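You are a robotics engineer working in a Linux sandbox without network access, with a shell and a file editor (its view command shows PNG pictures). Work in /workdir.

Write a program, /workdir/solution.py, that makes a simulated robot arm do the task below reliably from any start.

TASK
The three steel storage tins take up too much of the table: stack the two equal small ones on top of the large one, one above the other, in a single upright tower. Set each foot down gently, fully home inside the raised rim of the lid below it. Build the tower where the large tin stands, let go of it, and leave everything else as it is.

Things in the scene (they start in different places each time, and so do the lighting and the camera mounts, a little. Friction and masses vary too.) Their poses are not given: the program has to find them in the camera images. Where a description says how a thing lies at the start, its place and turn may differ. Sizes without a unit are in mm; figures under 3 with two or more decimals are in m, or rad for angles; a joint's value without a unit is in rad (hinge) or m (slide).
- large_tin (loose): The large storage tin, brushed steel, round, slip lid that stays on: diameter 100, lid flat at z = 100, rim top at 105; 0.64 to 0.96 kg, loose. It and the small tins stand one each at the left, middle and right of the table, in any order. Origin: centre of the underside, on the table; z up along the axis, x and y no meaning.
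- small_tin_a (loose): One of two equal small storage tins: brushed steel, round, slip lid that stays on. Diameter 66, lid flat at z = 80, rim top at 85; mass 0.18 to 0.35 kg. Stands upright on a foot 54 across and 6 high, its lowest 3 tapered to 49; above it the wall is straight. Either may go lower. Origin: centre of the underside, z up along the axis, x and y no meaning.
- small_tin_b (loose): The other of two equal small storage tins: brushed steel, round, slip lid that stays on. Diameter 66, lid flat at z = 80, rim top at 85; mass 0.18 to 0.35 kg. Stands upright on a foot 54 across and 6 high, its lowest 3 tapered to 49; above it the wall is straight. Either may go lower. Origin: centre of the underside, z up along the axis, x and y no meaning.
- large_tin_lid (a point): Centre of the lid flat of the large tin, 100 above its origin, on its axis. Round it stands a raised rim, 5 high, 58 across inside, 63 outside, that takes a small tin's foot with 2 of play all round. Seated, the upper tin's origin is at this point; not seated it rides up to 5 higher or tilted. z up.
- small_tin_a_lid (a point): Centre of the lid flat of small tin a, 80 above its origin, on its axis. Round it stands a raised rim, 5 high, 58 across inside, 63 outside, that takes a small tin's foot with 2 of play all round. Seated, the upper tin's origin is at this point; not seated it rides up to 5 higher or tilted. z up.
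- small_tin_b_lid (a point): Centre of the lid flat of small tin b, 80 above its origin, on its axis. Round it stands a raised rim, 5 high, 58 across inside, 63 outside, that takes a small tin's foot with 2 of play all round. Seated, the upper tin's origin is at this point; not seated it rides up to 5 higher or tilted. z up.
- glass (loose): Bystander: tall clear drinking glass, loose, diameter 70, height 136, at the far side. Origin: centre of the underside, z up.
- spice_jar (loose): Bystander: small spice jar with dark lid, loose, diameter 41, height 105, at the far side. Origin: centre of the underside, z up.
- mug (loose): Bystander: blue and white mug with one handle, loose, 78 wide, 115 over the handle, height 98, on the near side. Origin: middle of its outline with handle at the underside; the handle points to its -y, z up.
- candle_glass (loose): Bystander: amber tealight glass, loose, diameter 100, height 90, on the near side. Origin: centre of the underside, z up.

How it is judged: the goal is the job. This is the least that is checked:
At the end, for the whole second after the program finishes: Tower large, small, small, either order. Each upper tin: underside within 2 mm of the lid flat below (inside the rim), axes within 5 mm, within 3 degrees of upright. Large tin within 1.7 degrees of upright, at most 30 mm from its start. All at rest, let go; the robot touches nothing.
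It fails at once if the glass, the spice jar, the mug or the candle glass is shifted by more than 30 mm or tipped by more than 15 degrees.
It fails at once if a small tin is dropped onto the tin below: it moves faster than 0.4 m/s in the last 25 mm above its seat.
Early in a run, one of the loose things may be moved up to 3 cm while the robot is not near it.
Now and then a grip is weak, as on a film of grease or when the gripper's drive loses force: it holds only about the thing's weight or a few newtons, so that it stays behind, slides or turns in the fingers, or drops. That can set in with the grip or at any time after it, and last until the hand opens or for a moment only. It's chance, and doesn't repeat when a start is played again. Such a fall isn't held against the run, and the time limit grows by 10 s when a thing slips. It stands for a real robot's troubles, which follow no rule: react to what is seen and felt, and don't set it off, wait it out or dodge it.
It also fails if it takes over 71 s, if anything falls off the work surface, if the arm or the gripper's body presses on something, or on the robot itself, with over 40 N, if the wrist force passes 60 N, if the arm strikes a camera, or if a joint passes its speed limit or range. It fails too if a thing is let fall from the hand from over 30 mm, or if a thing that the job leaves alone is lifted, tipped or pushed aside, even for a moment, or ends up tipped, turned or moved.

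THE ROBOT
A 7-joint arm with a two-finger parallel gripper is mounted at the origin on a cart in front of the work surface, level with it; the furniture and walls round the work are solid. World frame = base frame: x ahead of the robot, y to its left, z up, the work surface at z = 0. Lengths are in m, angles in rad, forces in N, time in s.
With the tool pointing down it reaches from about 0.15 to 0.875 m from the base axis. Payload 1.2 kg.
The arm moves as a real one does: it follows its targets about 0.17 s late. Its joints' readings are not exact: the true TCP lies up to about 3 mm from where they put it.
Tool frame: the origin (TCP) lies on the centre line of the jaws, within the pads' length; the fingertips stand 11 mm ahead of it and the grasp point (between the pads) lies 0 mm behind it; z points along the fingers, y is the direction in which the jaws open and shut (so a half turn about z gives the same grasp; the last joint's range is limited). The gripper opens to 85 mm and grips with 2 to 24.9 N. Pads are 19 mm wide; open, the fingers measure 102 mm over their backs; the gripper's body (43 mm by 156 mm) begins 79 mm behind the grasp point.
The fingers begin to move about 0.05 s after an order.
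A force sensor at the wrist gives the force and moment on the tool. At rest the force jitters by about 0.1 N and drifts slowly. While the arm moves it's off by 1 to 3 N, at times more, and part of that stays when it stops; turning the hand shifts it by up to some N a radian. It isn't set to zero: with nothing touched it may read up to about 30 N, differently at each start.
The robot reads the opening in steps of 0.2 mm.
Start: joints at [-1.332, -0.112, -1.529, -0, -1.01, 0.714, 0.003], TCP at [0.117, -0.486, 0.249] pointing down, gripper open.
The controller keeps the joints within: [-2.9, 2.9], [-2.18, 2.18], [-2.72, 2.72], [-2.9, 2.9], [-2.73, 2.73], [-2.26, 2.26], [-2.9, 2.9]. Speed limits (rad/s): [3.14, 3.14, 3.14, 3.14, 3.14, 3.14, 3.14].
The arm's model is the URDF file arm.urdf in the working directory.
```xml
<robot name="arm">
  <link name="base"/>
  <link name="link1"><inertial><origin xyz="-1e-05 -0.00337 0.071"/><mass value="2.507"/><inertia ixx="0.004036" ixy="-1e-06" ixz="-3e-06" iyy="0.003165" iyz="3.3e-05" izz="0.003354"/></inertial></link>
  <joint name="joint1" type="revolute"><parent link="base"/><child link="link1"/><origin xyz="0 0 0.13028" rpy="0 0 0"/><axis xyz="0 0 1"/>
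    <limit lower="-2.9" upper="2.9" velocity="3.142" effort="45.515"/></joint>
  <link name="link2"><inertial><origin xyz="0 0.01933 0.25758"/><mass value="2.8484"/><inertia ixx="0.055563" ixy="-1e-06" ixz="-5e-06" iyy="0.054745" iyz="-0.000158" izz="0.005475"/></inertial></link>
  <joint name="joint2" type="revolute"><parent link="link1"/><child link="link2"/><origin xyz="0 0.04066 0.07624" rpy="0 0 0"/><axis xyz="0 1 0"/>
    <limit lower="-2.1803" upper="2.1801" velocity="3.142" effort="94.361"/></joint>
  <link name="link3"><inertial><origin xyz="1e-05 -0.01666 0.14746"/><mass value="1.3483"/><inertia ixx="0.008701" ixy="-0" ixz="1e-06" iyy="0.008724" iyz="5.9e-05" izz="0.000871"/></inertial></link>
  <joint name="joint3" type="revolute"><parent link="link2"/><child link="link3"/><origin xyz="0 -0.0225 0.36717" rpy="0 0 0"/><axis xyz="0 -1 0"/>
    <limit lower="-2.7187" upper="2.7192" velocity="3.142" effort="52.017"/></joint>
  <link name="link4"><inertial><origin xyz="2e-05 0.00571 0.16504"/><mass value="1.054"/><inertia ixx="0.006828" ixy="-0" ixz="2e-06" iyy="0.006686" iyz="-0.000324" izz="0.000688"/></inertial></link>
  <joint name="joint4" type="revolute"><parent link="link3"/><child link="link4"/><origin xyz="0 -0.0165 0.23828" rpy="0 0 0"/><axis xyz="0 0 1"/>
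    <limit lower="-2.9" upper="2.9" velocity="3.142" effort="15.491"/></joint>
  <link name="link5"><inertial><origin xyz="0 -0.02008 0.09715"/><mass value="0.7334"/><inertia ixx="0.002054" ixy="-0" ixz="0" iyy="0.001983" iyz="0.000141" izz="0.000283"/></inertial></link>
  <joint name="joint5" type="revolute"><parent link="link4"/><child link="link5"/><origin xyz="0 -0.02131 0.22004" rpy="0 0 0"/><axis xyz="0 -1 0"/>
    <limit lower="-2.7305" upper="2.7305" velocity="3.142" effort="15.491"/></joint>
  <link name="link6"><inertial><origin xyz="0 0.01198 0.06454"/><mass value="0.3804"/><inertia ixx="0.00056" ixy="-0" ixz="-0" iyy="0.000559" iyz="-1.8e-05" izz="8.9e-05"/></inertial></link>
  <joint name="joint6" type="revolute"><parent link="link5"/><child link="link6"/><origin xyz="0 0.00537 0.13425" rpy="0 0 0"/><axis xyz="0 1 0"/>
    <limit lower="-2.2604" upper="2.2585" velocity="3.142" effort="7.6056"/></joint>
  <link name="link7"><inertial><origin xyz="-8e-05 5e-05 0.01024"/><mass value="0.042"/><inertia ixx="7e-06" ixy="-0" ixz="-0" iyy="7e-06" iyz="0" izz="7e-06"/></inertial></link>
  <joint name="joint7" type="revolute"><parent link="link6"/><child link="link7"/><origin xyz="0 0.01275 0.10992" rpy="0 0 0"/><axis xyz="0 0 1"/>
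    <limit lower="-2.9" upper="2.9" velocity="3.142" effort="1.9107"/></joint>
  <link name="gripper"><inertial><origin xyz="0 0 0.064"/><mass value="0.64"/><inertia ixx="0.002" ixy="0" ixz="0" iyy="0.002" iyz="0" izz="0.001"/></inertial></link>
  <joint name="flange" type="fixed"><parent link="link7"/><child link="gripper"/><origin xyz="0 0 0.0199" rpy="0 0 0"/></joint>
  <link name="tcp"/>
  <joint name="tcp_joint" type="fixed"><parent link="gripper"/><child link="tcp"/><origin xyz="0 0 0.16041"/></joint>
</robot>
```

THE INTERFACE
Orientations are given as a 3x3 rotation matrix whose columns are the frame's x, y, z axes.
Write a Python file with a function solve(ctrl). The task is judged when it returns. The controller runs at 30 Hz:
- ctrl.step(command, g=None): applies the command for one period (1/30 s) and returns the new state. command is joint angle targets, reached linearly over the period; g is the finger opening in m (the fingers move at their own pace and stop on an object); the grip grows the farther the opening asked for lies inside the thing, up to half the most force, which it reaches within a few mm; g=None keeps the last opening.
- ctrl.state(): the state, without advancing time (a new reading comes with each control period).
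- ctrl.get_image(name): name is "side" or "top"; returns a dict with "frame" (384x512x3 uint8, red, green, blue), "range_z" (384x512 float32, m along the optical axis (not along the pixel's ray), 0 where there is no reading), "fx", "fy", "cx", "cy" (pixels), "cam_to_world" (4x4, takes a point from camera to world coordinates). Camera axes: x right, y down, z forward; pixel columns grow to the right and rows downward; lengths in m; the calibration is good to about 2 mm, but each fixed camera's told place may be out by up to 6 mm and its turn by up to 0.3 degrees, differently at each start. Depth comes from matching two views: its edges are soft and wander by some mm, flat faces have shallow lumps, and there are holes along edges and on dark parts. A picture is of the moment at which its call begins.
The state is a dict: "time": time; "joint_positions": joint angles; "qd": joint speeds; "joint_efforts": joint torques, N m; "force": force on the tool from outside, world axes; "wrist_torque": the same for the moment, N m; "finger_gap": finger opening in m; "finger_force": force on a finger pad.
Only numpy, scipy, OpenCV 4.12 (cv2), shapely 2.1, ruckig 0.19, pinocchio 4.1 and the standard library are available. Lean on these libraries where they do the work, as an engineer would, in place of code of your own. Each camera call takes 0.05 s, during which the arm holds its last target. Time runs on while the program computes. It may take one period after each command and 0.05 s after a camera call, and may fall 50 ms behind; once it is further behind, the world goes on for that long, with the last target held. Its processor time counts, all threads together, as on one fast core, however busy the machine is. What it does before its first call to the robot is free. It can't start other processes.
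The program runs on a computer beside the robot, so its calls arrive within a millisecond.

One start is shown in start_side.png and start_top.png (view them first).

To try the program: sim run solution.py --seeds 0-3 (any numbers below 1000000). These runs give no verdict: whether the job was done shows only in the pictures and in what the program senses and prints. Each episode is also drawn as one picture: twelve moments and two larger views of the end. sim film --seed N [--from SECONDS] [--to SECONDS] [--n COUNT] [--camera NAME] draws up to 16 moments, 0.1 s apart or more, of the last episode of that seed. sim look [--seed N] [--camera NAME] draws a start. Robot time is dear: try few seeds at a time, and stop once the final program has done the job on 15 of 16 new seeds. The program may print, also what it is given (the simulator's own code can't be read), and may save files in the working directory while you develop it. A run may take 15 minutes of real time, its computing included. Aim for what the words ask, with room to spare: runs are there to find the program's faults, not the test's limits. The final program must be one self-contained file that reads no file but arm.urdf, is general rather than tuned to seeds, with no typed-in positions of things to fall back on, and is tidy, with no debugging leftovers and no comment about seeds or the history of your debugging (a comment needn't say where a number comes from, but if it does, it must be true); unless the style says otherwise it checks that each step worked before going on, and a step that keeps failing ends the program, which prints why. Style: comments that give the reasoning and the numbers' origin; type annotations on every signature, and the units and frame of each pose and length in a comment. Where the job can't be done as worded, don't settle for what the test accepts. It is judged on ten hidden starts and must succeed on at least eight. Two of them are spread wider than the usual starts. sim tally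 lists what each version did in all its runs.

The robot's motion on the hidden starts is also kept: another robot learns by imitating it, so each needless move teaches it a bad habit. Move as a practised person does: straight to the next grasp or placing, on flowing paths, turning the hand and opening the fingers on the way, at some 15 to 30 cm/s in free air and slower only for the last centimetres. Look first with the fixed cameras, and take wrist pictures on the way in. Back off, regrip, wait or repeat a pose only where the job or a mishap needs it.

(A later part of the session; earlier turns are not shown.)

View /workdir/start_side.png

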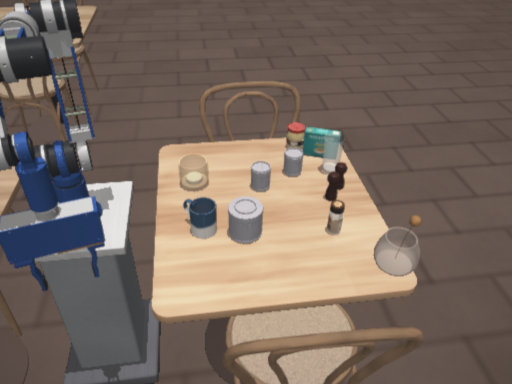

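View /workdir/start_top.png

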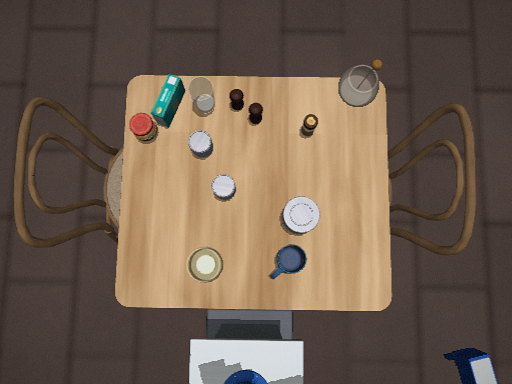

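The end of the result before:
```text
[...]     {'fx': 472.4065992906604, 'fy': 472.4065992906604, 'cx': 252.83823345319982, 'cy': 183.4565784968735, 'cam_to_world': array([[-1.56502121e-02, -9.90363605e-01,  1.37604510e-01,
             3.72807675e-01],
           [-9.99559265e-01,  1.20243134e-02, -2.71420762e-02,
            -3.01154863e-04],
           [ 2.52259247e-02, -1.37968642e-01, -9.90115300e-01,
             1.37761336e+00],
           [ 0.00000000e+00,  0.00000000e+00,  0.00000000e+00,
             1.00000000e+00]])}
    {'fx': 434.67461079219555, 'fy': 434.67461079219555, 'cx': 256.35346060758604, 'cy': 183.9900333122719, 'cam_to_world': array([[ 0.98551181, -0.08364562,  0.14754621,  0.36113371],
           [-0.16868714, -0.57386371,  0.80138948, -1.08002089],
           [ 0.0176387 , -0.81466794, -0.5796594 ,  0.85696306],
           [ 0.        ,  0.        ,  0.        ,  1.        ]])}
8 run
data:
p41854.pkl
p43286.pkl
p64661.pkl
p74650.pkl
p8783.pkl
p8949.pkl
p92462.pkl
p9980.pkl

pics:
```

```bash
cd /workdir; i=0; for k in 41854 43286 74650 8949 8783 92462 64661 9980; do mv data/p$k.pkl data/s$i.pkl; i=$((i+1)); done
cat > v.py <<'E'
import numpy as np,pickle,cv2
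def load(i): return pickle.load(open(f'data/s{i}.pkl','rb'))
def cloud(im):
    z=im['range_z'].astype(float);v,u=np.indices(z.shape)
    P=np.dstack([(u-im['cx'])/im['fx']*z,(v-im['cy'])/im['fy']*z,z]);T=im['cam_to_world']
    W=P@T[:3,:3].T+T[:3,3];W[z==0]=np.nan;return W
def hm(im,lo=-.02,hi=.14):
    W=cloud(im);h=np.clip((W[...,2]-lo)/(hi-lo),0,1);c=cv2.applyColorMap((np.nan_to_num(h)*255).astype('u1'),cv2.COLORMAP_TURBO);c[np.isnan(h)]=0;return c
if __name__=='__main__':
  for n,sl in (('top',np.s_[50:330,100:420]),('side',np.s_[70:350,130:450])):
    t=[np.vstack([load(i)[n][0]['frame'][sl][...,::-1],hm(load(i)[n][0])[sl]]) for i in range(8)]
    cv2.imwrite(f'pics/{n}.png',cv2.resize(np.vstack([np.hstack(t[:4]),np.hstack(t[4:])]),None,fx=1.4,fy=1.4))
E
python3 v.py
```

View /workdir/pics/top.png

View /workdir/pics/side.png

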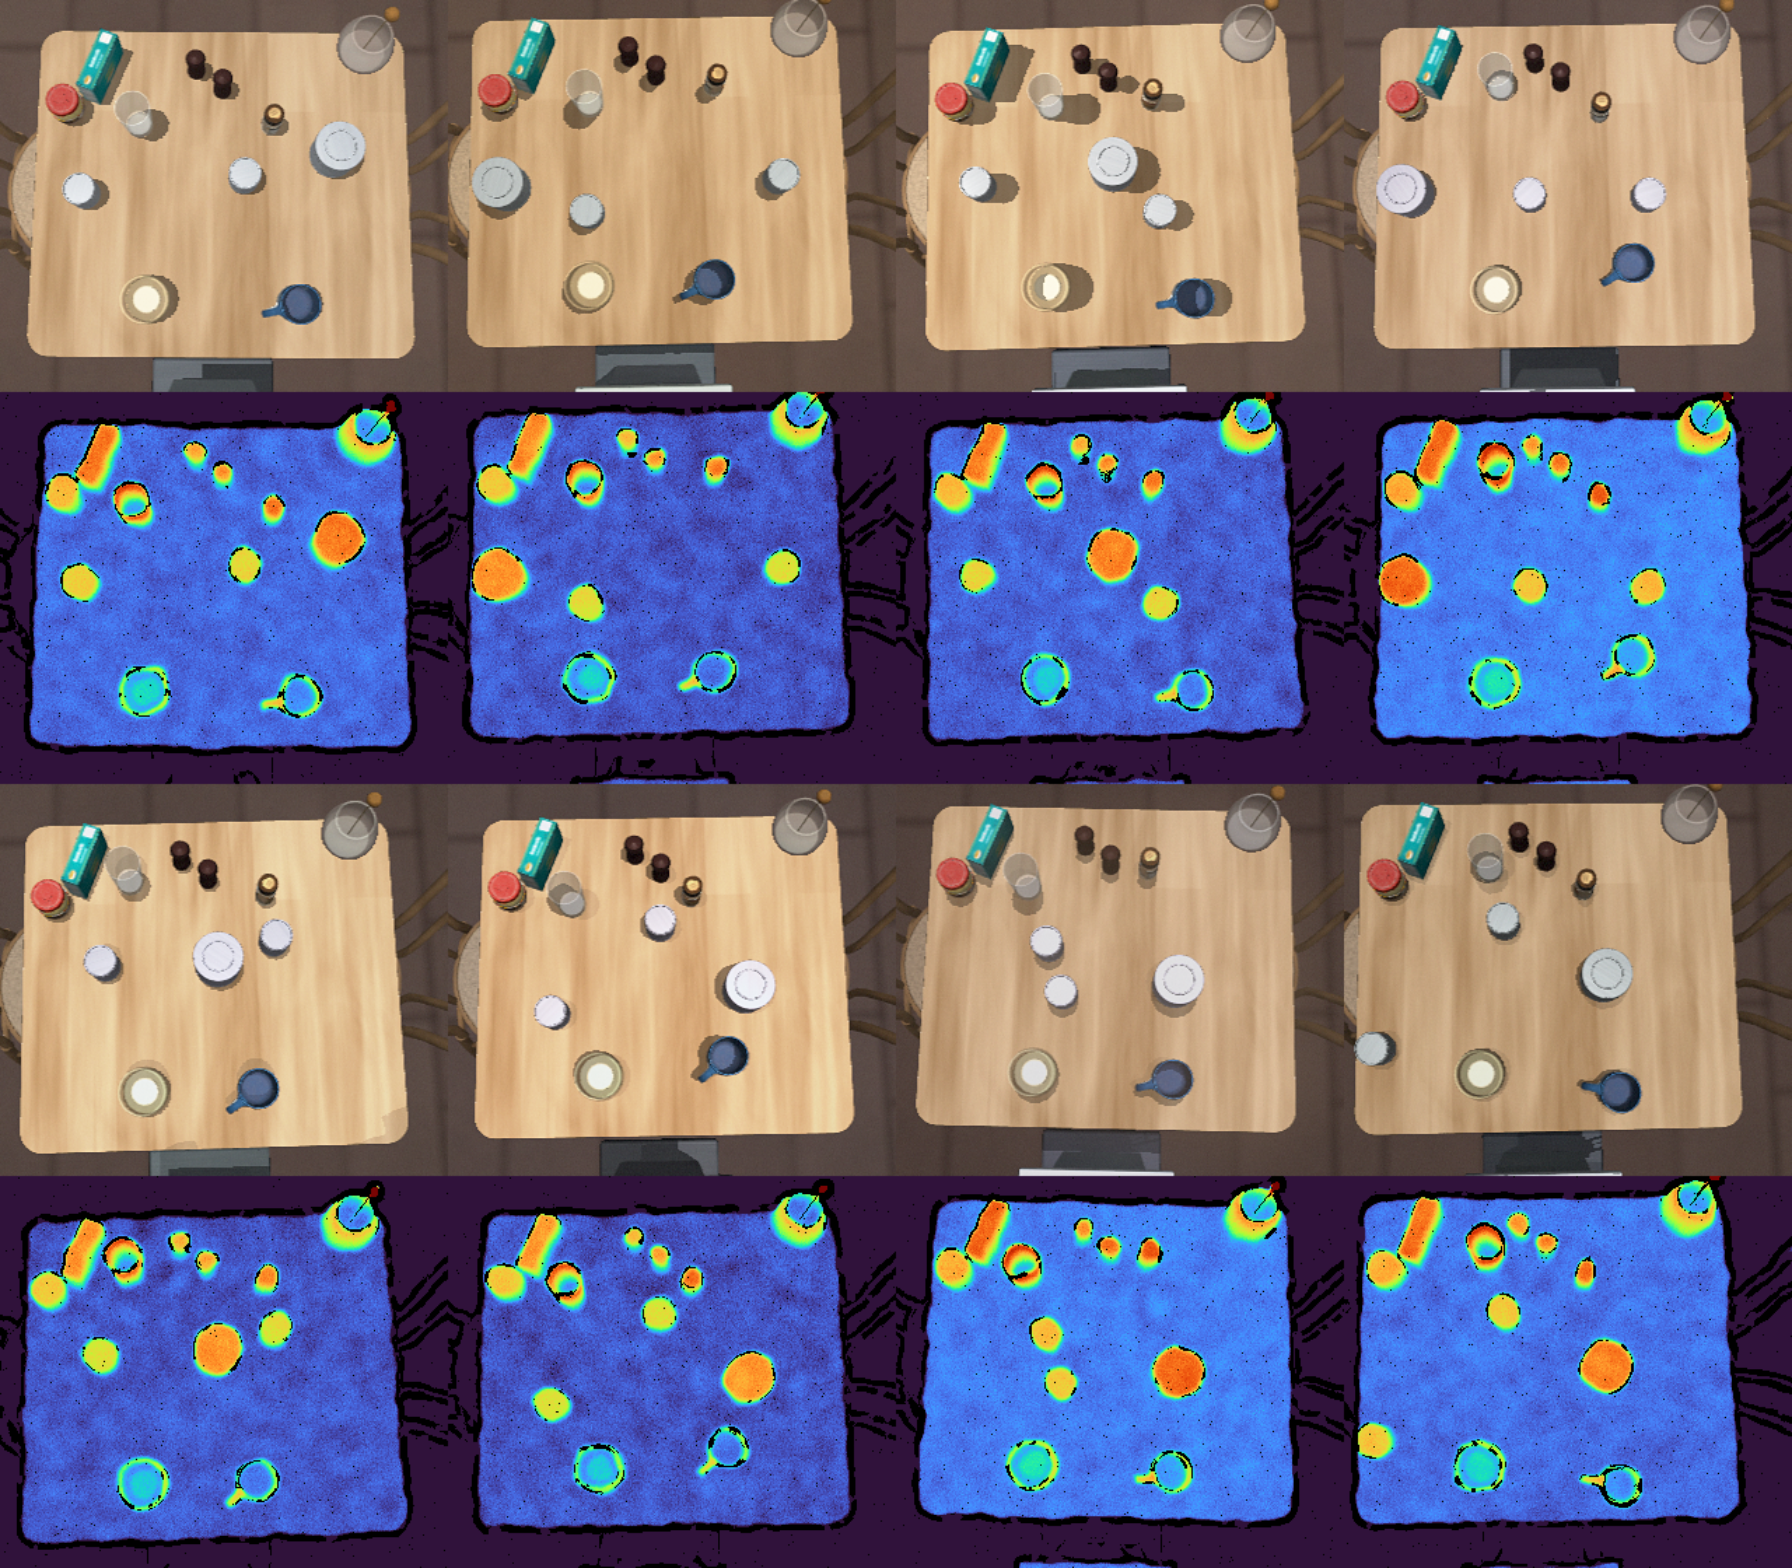

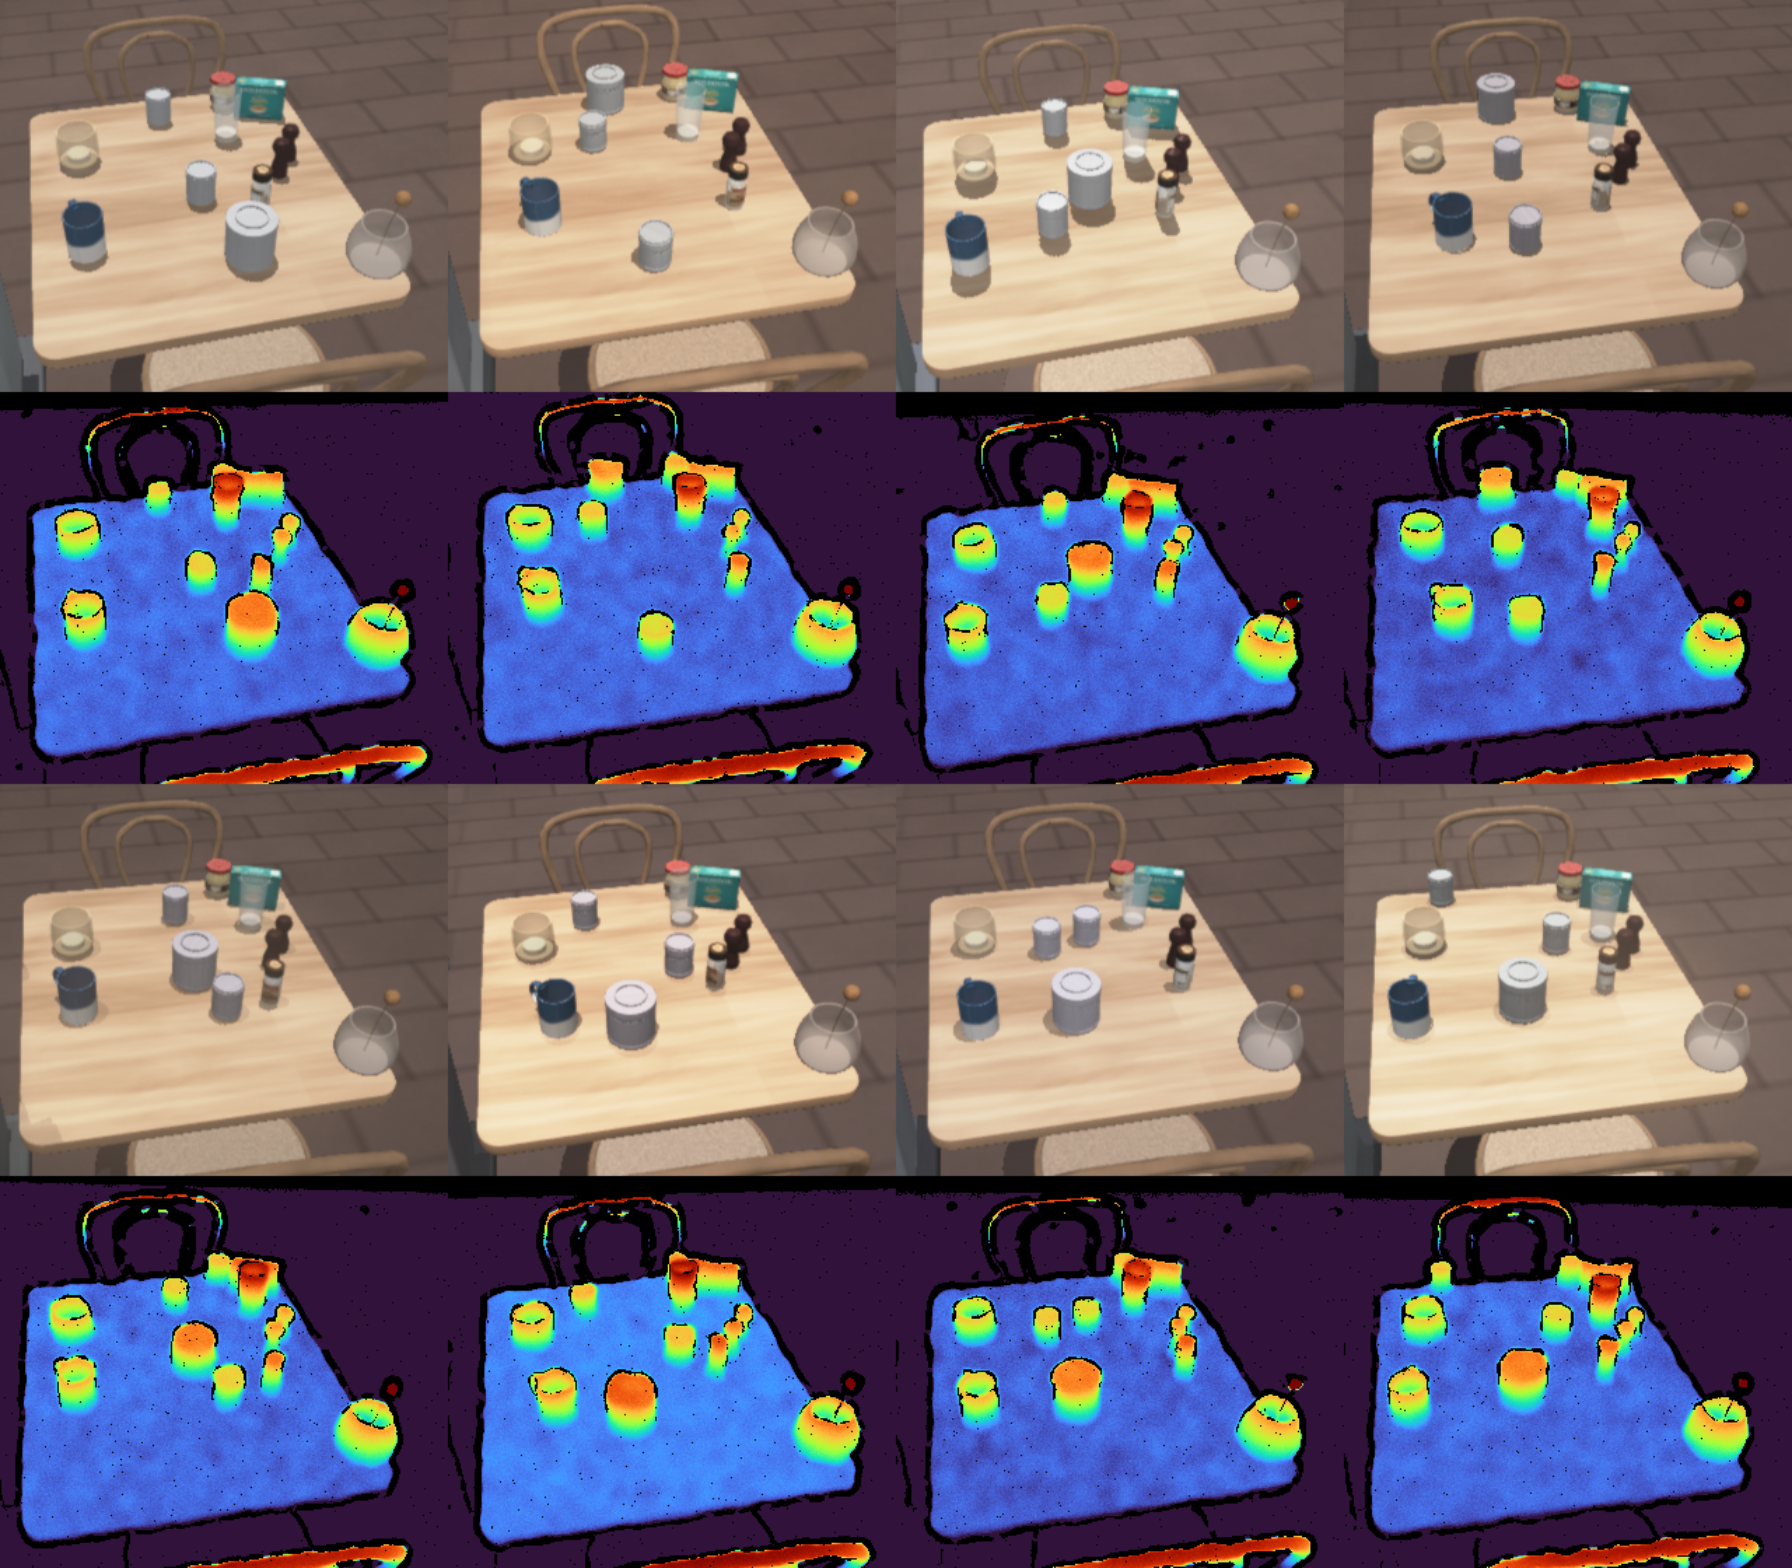

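```bash
cd /workdir; cat > v2.py <<'E'
from v import *
rows=[]
for i,n,pts in ((0,'top',[(156,185),(275,174),(342,155)]),(0,'side',[(243,147),(274,201),(309,239)]),(7,'top',[(121,238),(214,146),(288,185)]),(7,'side',[(199,144),(281,176),(257,218)])):
    f=load(i)[n][0]['frame'][...,::-1]
    rows.append(np.hstack([cv2.resize(f[v-30:v+30,u-30:u+30],None,fx=7,fy=7,interpolation=0) for u,v in pts]))
cv2.imwrite('pics/z.png',np.vstack(rows))
for i in range(8):
  for n in ('top','side'):
    d=load(i)[n];W=cloud(d[0]);W2=cloud(d[1])
    m=(abs(W[...,2])<.012)&(W[...,0]>.25)&(abs(W[...,1])<.36)&(W[...,0]<.88)
    P=W[m];A=np.c_[P[:,0]-.55,P[:,1],np.ones(len(P))];c=np.linalg.lstsq(A,P[:,2],rcond=None)[0]
    print(i,n,(c*1000).round(1),(P[:,2]-A@c).std().round(4),np.nanstd((W-W2)[m][:,2]).round(4),np.std(d[0]['frame'].astype(float)-d[1]['frame']).round(2))
W=cloud(load(0)['top'][0]);m=(abs(W[...,2])<.01)&(W[...,0]>.18)&(abs(W[...,1])<.45);print(np.percentile(W[m],[0.1,99.9],axis=0))
for m in ((W[...,2]>0.05)&(W[...,1]<-.45)&(W[...,0]>.3),(W[...,2]>0.05)&(W[...,1]>.45),(W[...,2]>.14)&(W[...,0]>.7)): print(np.percentile(W[m],[0,100],axis=0))
E
python3 v2.py
```

View /workdir/pics/z.png

```text
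0 top [-1.  -0.1 -0. ] 0.0036 0.0045 2.65
0 side [-2.9  2.4  0.9] 0.003 0.003 0.63
1 top [-0.3  3.3 -3.8] 0.0038 0.0045 2.73
1 side [-2.3  1.1 -0.1] 0.003 0.0031 0.65
2 top [ 1.8  1.5 -1.5] 0.0038 0.0046 2.66
2 side [ 3.3  4.6 -0.6] 0.0031 0.0032 0.61
3 top [-1.3 -3.   5.6] 0.0032 0.0044 2.69
3 side [ 3.1 -0.2 -3.6] 0.0034 0.0032 0.65
4 top [-2.1  0.6 -3.8] 0.0038 0.0045 2.74
4 side [-1.1  5.   1.7] 0.0029 0.0031 0.64
5 top [-0.8  0.3 -4.3] 0.0039 0.0046 2.77
5 side [2.1 2.5 6.9] 0.0025 0.0029 0.63
6 top [ 0.3 -1.9  4.7] 0.0034 0.0045 2.87
6 side [ 2.9  2.8 -1.4] 0.0032 0.0032 0.63
7 top [5.  1.4 1.8] 0.0035 0.0044 2.91
7 side [0.7 2.4 0.4] 0.003 0.0031 0.61
[[ 0.24428452 -0.40487855 -0.00973517]
 [ 0.9296765   0.37673267  0.00979047]]
[[ 0.40154593 -0.64318187  0.05032409]
 [ 0.82367813 -0.55299985  0.14074738]]
[[0.41267906 0.58505455 0.0501955 ]
 [0.83932503 0.65757454 0.14144137]]
[[ 0.88989801 -0.35897147  0.14046   ]
 [ 0.92423297 -0.33251949  0.19243982]]
```

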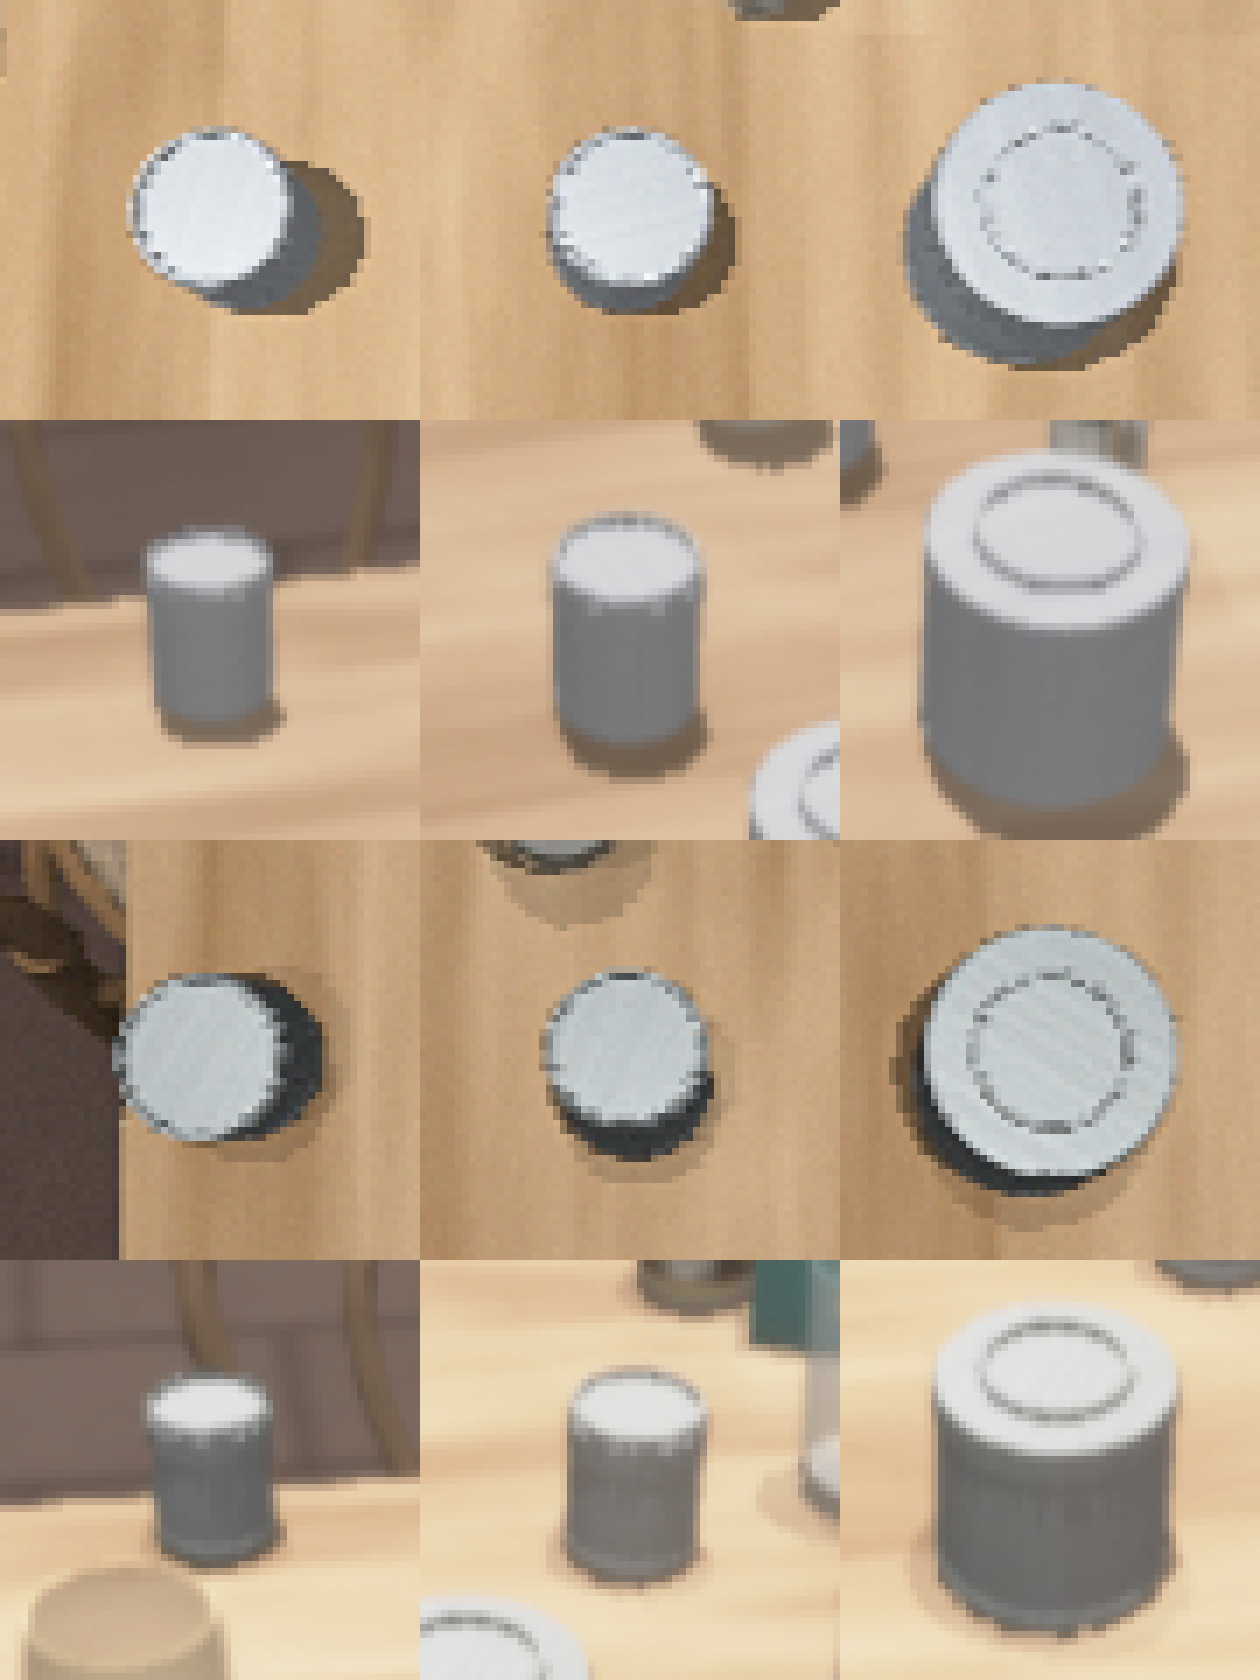

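```bash
cd /workdir; cat > e1.py <<'E'
from v import *
from scipy.spatial.transform import Rotation as Rot
import sys
SM=np.array([[24.5,0],[27,3],[33,6],[33,80],[31.5,85]])/1e3
LG=np.array([[50,0],[50,100],[31.5,105]])/1e3
def level(im):
    W=cloud(im)[::2,::2].reshape(-1,3);T=im['cam_to_world'].copy()
    m=(abs(W[:,2])<.015)&(W[:,0]>.2)&(np.hypot(W[:,0],W[:,1])<1)
    m=cv2.erode(cv2.morphologyEx(m.reshape(192,256).astype('u1'),cv2.MORPH_CLOSE,np.ones((3,3))),np.ones((7,7))).ravel().astype(bool)&m
    P=W[m];A=np.c_[P[:,:2]-T[:2,3],np.ones(len(P))];c=np.linalg.lstsq(A,P[:,2],rcond=None)[0]
    R=Rot.from_rotvec([-c[1],c[0],0]).as_matrix()
    Q=(P-T[:3,3])@R.T+T[:3,3];T[:3,:3]=R@T[:3,:3];T[2,3]-=Q[:,2].mean();return T
def proj(im,P):
    T=im['cam_to_world'];C=(P-T[:3,3])@T[:3,:3];return C[...,:2]/C[...,2:]*im['fx']+[im['cx'],im['cy']],C[...,2]
def fit(im,prof,p,wl=.1,dbg=None):
    f=im['frame'].astype('f4');F=np.dstack([wl*f.mean(2),f[...,0]-f[...,2]])
    a=np.linspace(0,2*np.pi,64,endpoint=False);p=np.array(p,float)
    for it in range(4):
        P=np.vstack([np.c_[r*np.cos(a),r*np.sin(a),0*a+z] for r,z in prof])+p
        uv,_=proj(im,P);h=cv2.convexHull(uv.astype('f4'),returnPoints=False).ravel();h=np.r_[h,h[0]]
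        s=np.r_[0,np.cumsum(np.linalg.norm(np.diff(uv[h],axis=0),axis=1))];ss=np.linspace(0,s[-1],80,endpoint=False)
        X=np.stack([np.interp(ss,s,P[h,k]) for k in range(3)],1);u,z=proj(im,X)
        t=np.roll(u,-1,0)-np.roll(u,1,0);n=np.c_[t[:,1],-t[:,0]];n/=np.linalg.norm(n,axis=1)[:,None]
        o=np.arange(-3.5,3.6,.25);g=(u[:,None]+o[None,:,None]*n[:,None]).astype('f4')
        S=cv2.remap(F,g[...,0],g[...,1],cv2.INTER_LINEAR)
        G=np.linalg.norm(S[:,4:]-S[:,:-4],axis=2);oo=o[2:-2]
        k=(G*np.exp(-oo**2/18)).argmax(1);pk=G[np.arange(80),k]
        w=np.clip(G-.4*pk[:,None],0,None)*(abs(oo-oo[k][:,None])<1.6);e=(w*oo).sum(1)/w.sum(1)
        J=np.stack([((proj(im,X+d*1e-4)[0]-u)*n).sum(1)/1e-4 for d in np.eye(3)[:2]]+[np.ones(80)],1)
        ww=np.clip(pk/12,0,1);w=ww
        for _ in range(5):
            x=np.linalg.lstsq(J*w[:,None],e*w,rcond=None)[0];r=e-J@x;w=ww/np.sqrt(1+(r/.4)**2)
        p[:2]+=x[:2]
    if dbg is not None:
        c=u.mean(0).round().astype(int)-30;I=cv2.resize(im['frame'][c[1]:c[1]+60,c[0]:c[0]+60,::-1],None,fx=5,fy=5,interpolation=0)
        for q,q2 in zip(u,u+e[:,None]*n):
            cv2.circle(I,tuple(((q-c+.5)*5).astype(int)),1,(0,255,0),-1);cv2.circle(I,tuple(((q2-c+.5)*5).astype(int)),1,(0,0,255),-1)
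        dbg.append(I)
    return p,x[2],np.median(abs(r))
dbg=[];acc={'top':[],'side':[]}
for i in range(8):
    d=load(i)
    for n in('top','side'):
        T=level(d[n][0])
        for im in d[n]: im['cam_to_world']=T
        acc[n].append(cloud(d[n][0])[...,2])
    top,side=d['top'][0],d['side'][0];W=cloud(top);f=top['frame'].astype(float)
    m=(W[...,2]>.065)&(W[...,2]<.115)&(np.ptp(f,axis=2)<.15*f.max(2))&(f.max(2)>120)
    N,lab,st,_=cv2.connectedComponentsWithStats(m.astype('u1'))
    A=[];B=[];info=[]
    for k in range(1,N):
        if st[k,4]<200: continue
        c=np.median(W[lab==k],0);pr=LG if st[k,4]>600 else SM
        a,sa,ra=fit(top,pr,[*c[:2],0],dbg=dbg);b,sb,rb=fit(side,pr,a,dbg=dbg);A.append(a[:2]);B.append(b[:2]);info.append((st[k,4],round(c[2],3),np.round([sa,ra,sb,rb],2)))
    A=np.array(A);B=np.array(B);a=(A-A.mean(0))@[1,1j];b=(B-B.mean(0))@[1,1j];rot=np.angle((b*a.conj()).sum());res=b-a*np.exp(1j*rot)
    print(i,'shift',((B-A).mean(0)*1e3).round(1),'yaw deg',np.degrees(rot).round(2))
    for k in range(len(A)): print('   ',A[k].round(3),(res[k]*1e3).round(1),*info[k])
cv2.imwrite('pics/z.png',np.vstack([np.hstack(dbg[k*6:k*6+6]) for k in (0,1,2,4,7)]))
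E
python3 e1.py
```

View /workdir/pics/z.png

```text
0 shift [-6.8 -2.3] yaw deg -0.14
    [ 0.881 -0.31 ] (1.3-6j) 372 0.08 [1.31 1.32 2.67 1.47]
    [ 0.661 -0.252] (1.4+5.1j) 902 0.101 [-0.35  0.18 -0.7   0.21]
    [ 0.608 -0.063] (-0.3+1.4j) 352 0.078 [-0.17  0.16 -0.4   0.08]
    [0.575 0.271] (-2.4-0.4j) 399 0.08 [-0.2   0.14 -0.22  0.2 ]
1 shift [ 5.9 -7.4] yaw deg -0.11
    [0.56  0.303] (0.4+1.6j) 981 0.099 [-0.35  0.12 -0.32  0.18]
    [ 0.568 -0.265] (-0.3+1.1j) 355 0.079 [-0.25  0.14 -0.41  0.13]
    [0.503 0.131] (-0.1-2.8j) 386 0.079 [-0.21  0.12 -0.32  0.19]
2 shift [-3.3  5.6] yaw deg -0.15
    [ 0.882 -0.311] (3.4-6j) 301 0.083 [1.41 2.67 2.78 1.33]
    [ 0.611 -0.021] (-0.6+4j) 907 0.1 [-0.21  0.19 -0.46  0.11]
    [0.579 0.262] (-2.7+0.9j) 330 0.079 [-0.22  0.12 -0.17  0.25]
    [ 0.51  -0.114] (-0.1+1.1j) 373 0.079 [-0.09  0.15 -0.32  0.13]
3 shift [-1.5 -1.1] yaw deg -0.83
    [ 0.877 -0.309] (-2.3-1.7j) 385 0.08 [1.58 0.77 1.15 1.32]
    [0.558 0.305] (-1.9+2.7j) 879 0.099 [-0.27  0.18 -0.25  0.17]
    [0.548 0.051] (0.7-1.1j) 354 0.077 [-0.21  0.11 -0.17  0.18]
    [ 0.544 -0.192] (3.6+0j) 351 0.08 [-0.23  0.14 -0.12  0.24]
4 shift [ -3.5 -10.2] yaw deg -0.65
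    [ 0.879 -0.309] (-3.3-1.4j) 386 0.08 [2.39 3.23 1.67 1.4 ]
    [ 0.656 -0.151] (4.3+1.8j) 331 0.079 [-0.33  0.13 -0.36  0.12]
    [ 0.612 -0.031] (1.9+1.8j) 900 0.099 [-0.34  0.17 -0.5   0.14]
    [0.614 0.205] (-2.9-2.3j) 362 0.078 [-0.27  0.1  -0.3   0.16]
5 shift [-2.5 -8.9] yaw deg 0.74
    [ 0.854 -0.303] (12-9.7j) 304 0.08 [-0.2   1.65  2.02  1.1 ]
    [ 0.678 -0.013] (-4.9+1.2j) 326 0.08 [-0.24  0.13 -0.39  0.15]
    [ 0.536 -0.193] (-5.1+7.5j) 905 0.098 [-0.29  0.12 -0.74  0.13]
    [0.492 0.214] (-2+1j) 356 0.078 [-0.33  0.1  -0.39  0.18]
6 shift [2.  4.5] yaw deg -1.25
    [ 0.879 -0.307] (-0.2-2.4j) 295 0.079 [1.82 0.71 1.8  1.07]
    [0.613 0.113] (-1.5+1j) 325 0.081 [-0.24  0.13 -0.26  0.14]
    [ 0.537 -0.158] (3.1+2.1j) 931 0.099 [-0.27  0.13 -0.48  0.16]
    [0.512 0.08 ] (-1.4-0.7j) 313 0.077 [-0.25  0.12 -0.26  0.12]
7 shift [2.6 0.6] yaw deg 0.04
    [ 0.87  -0.312] (3.4-4j) 328 0.079 [1.44 1.08 2.88 1.19]
    [0.655 0.073] (-1.6-0.5j) 332 0.079 [-0.23  0.15 -0.35  0.14]
    [ 0.539 -0.132] (-0.9+4.9j) 957 0.098 [-0.22  0.14 -0.58  0.1 ]
    [0.4   0.328] (-0.9-0.4j) 376 0.081 [-0.19  0.14 -0.12  0.23]
```

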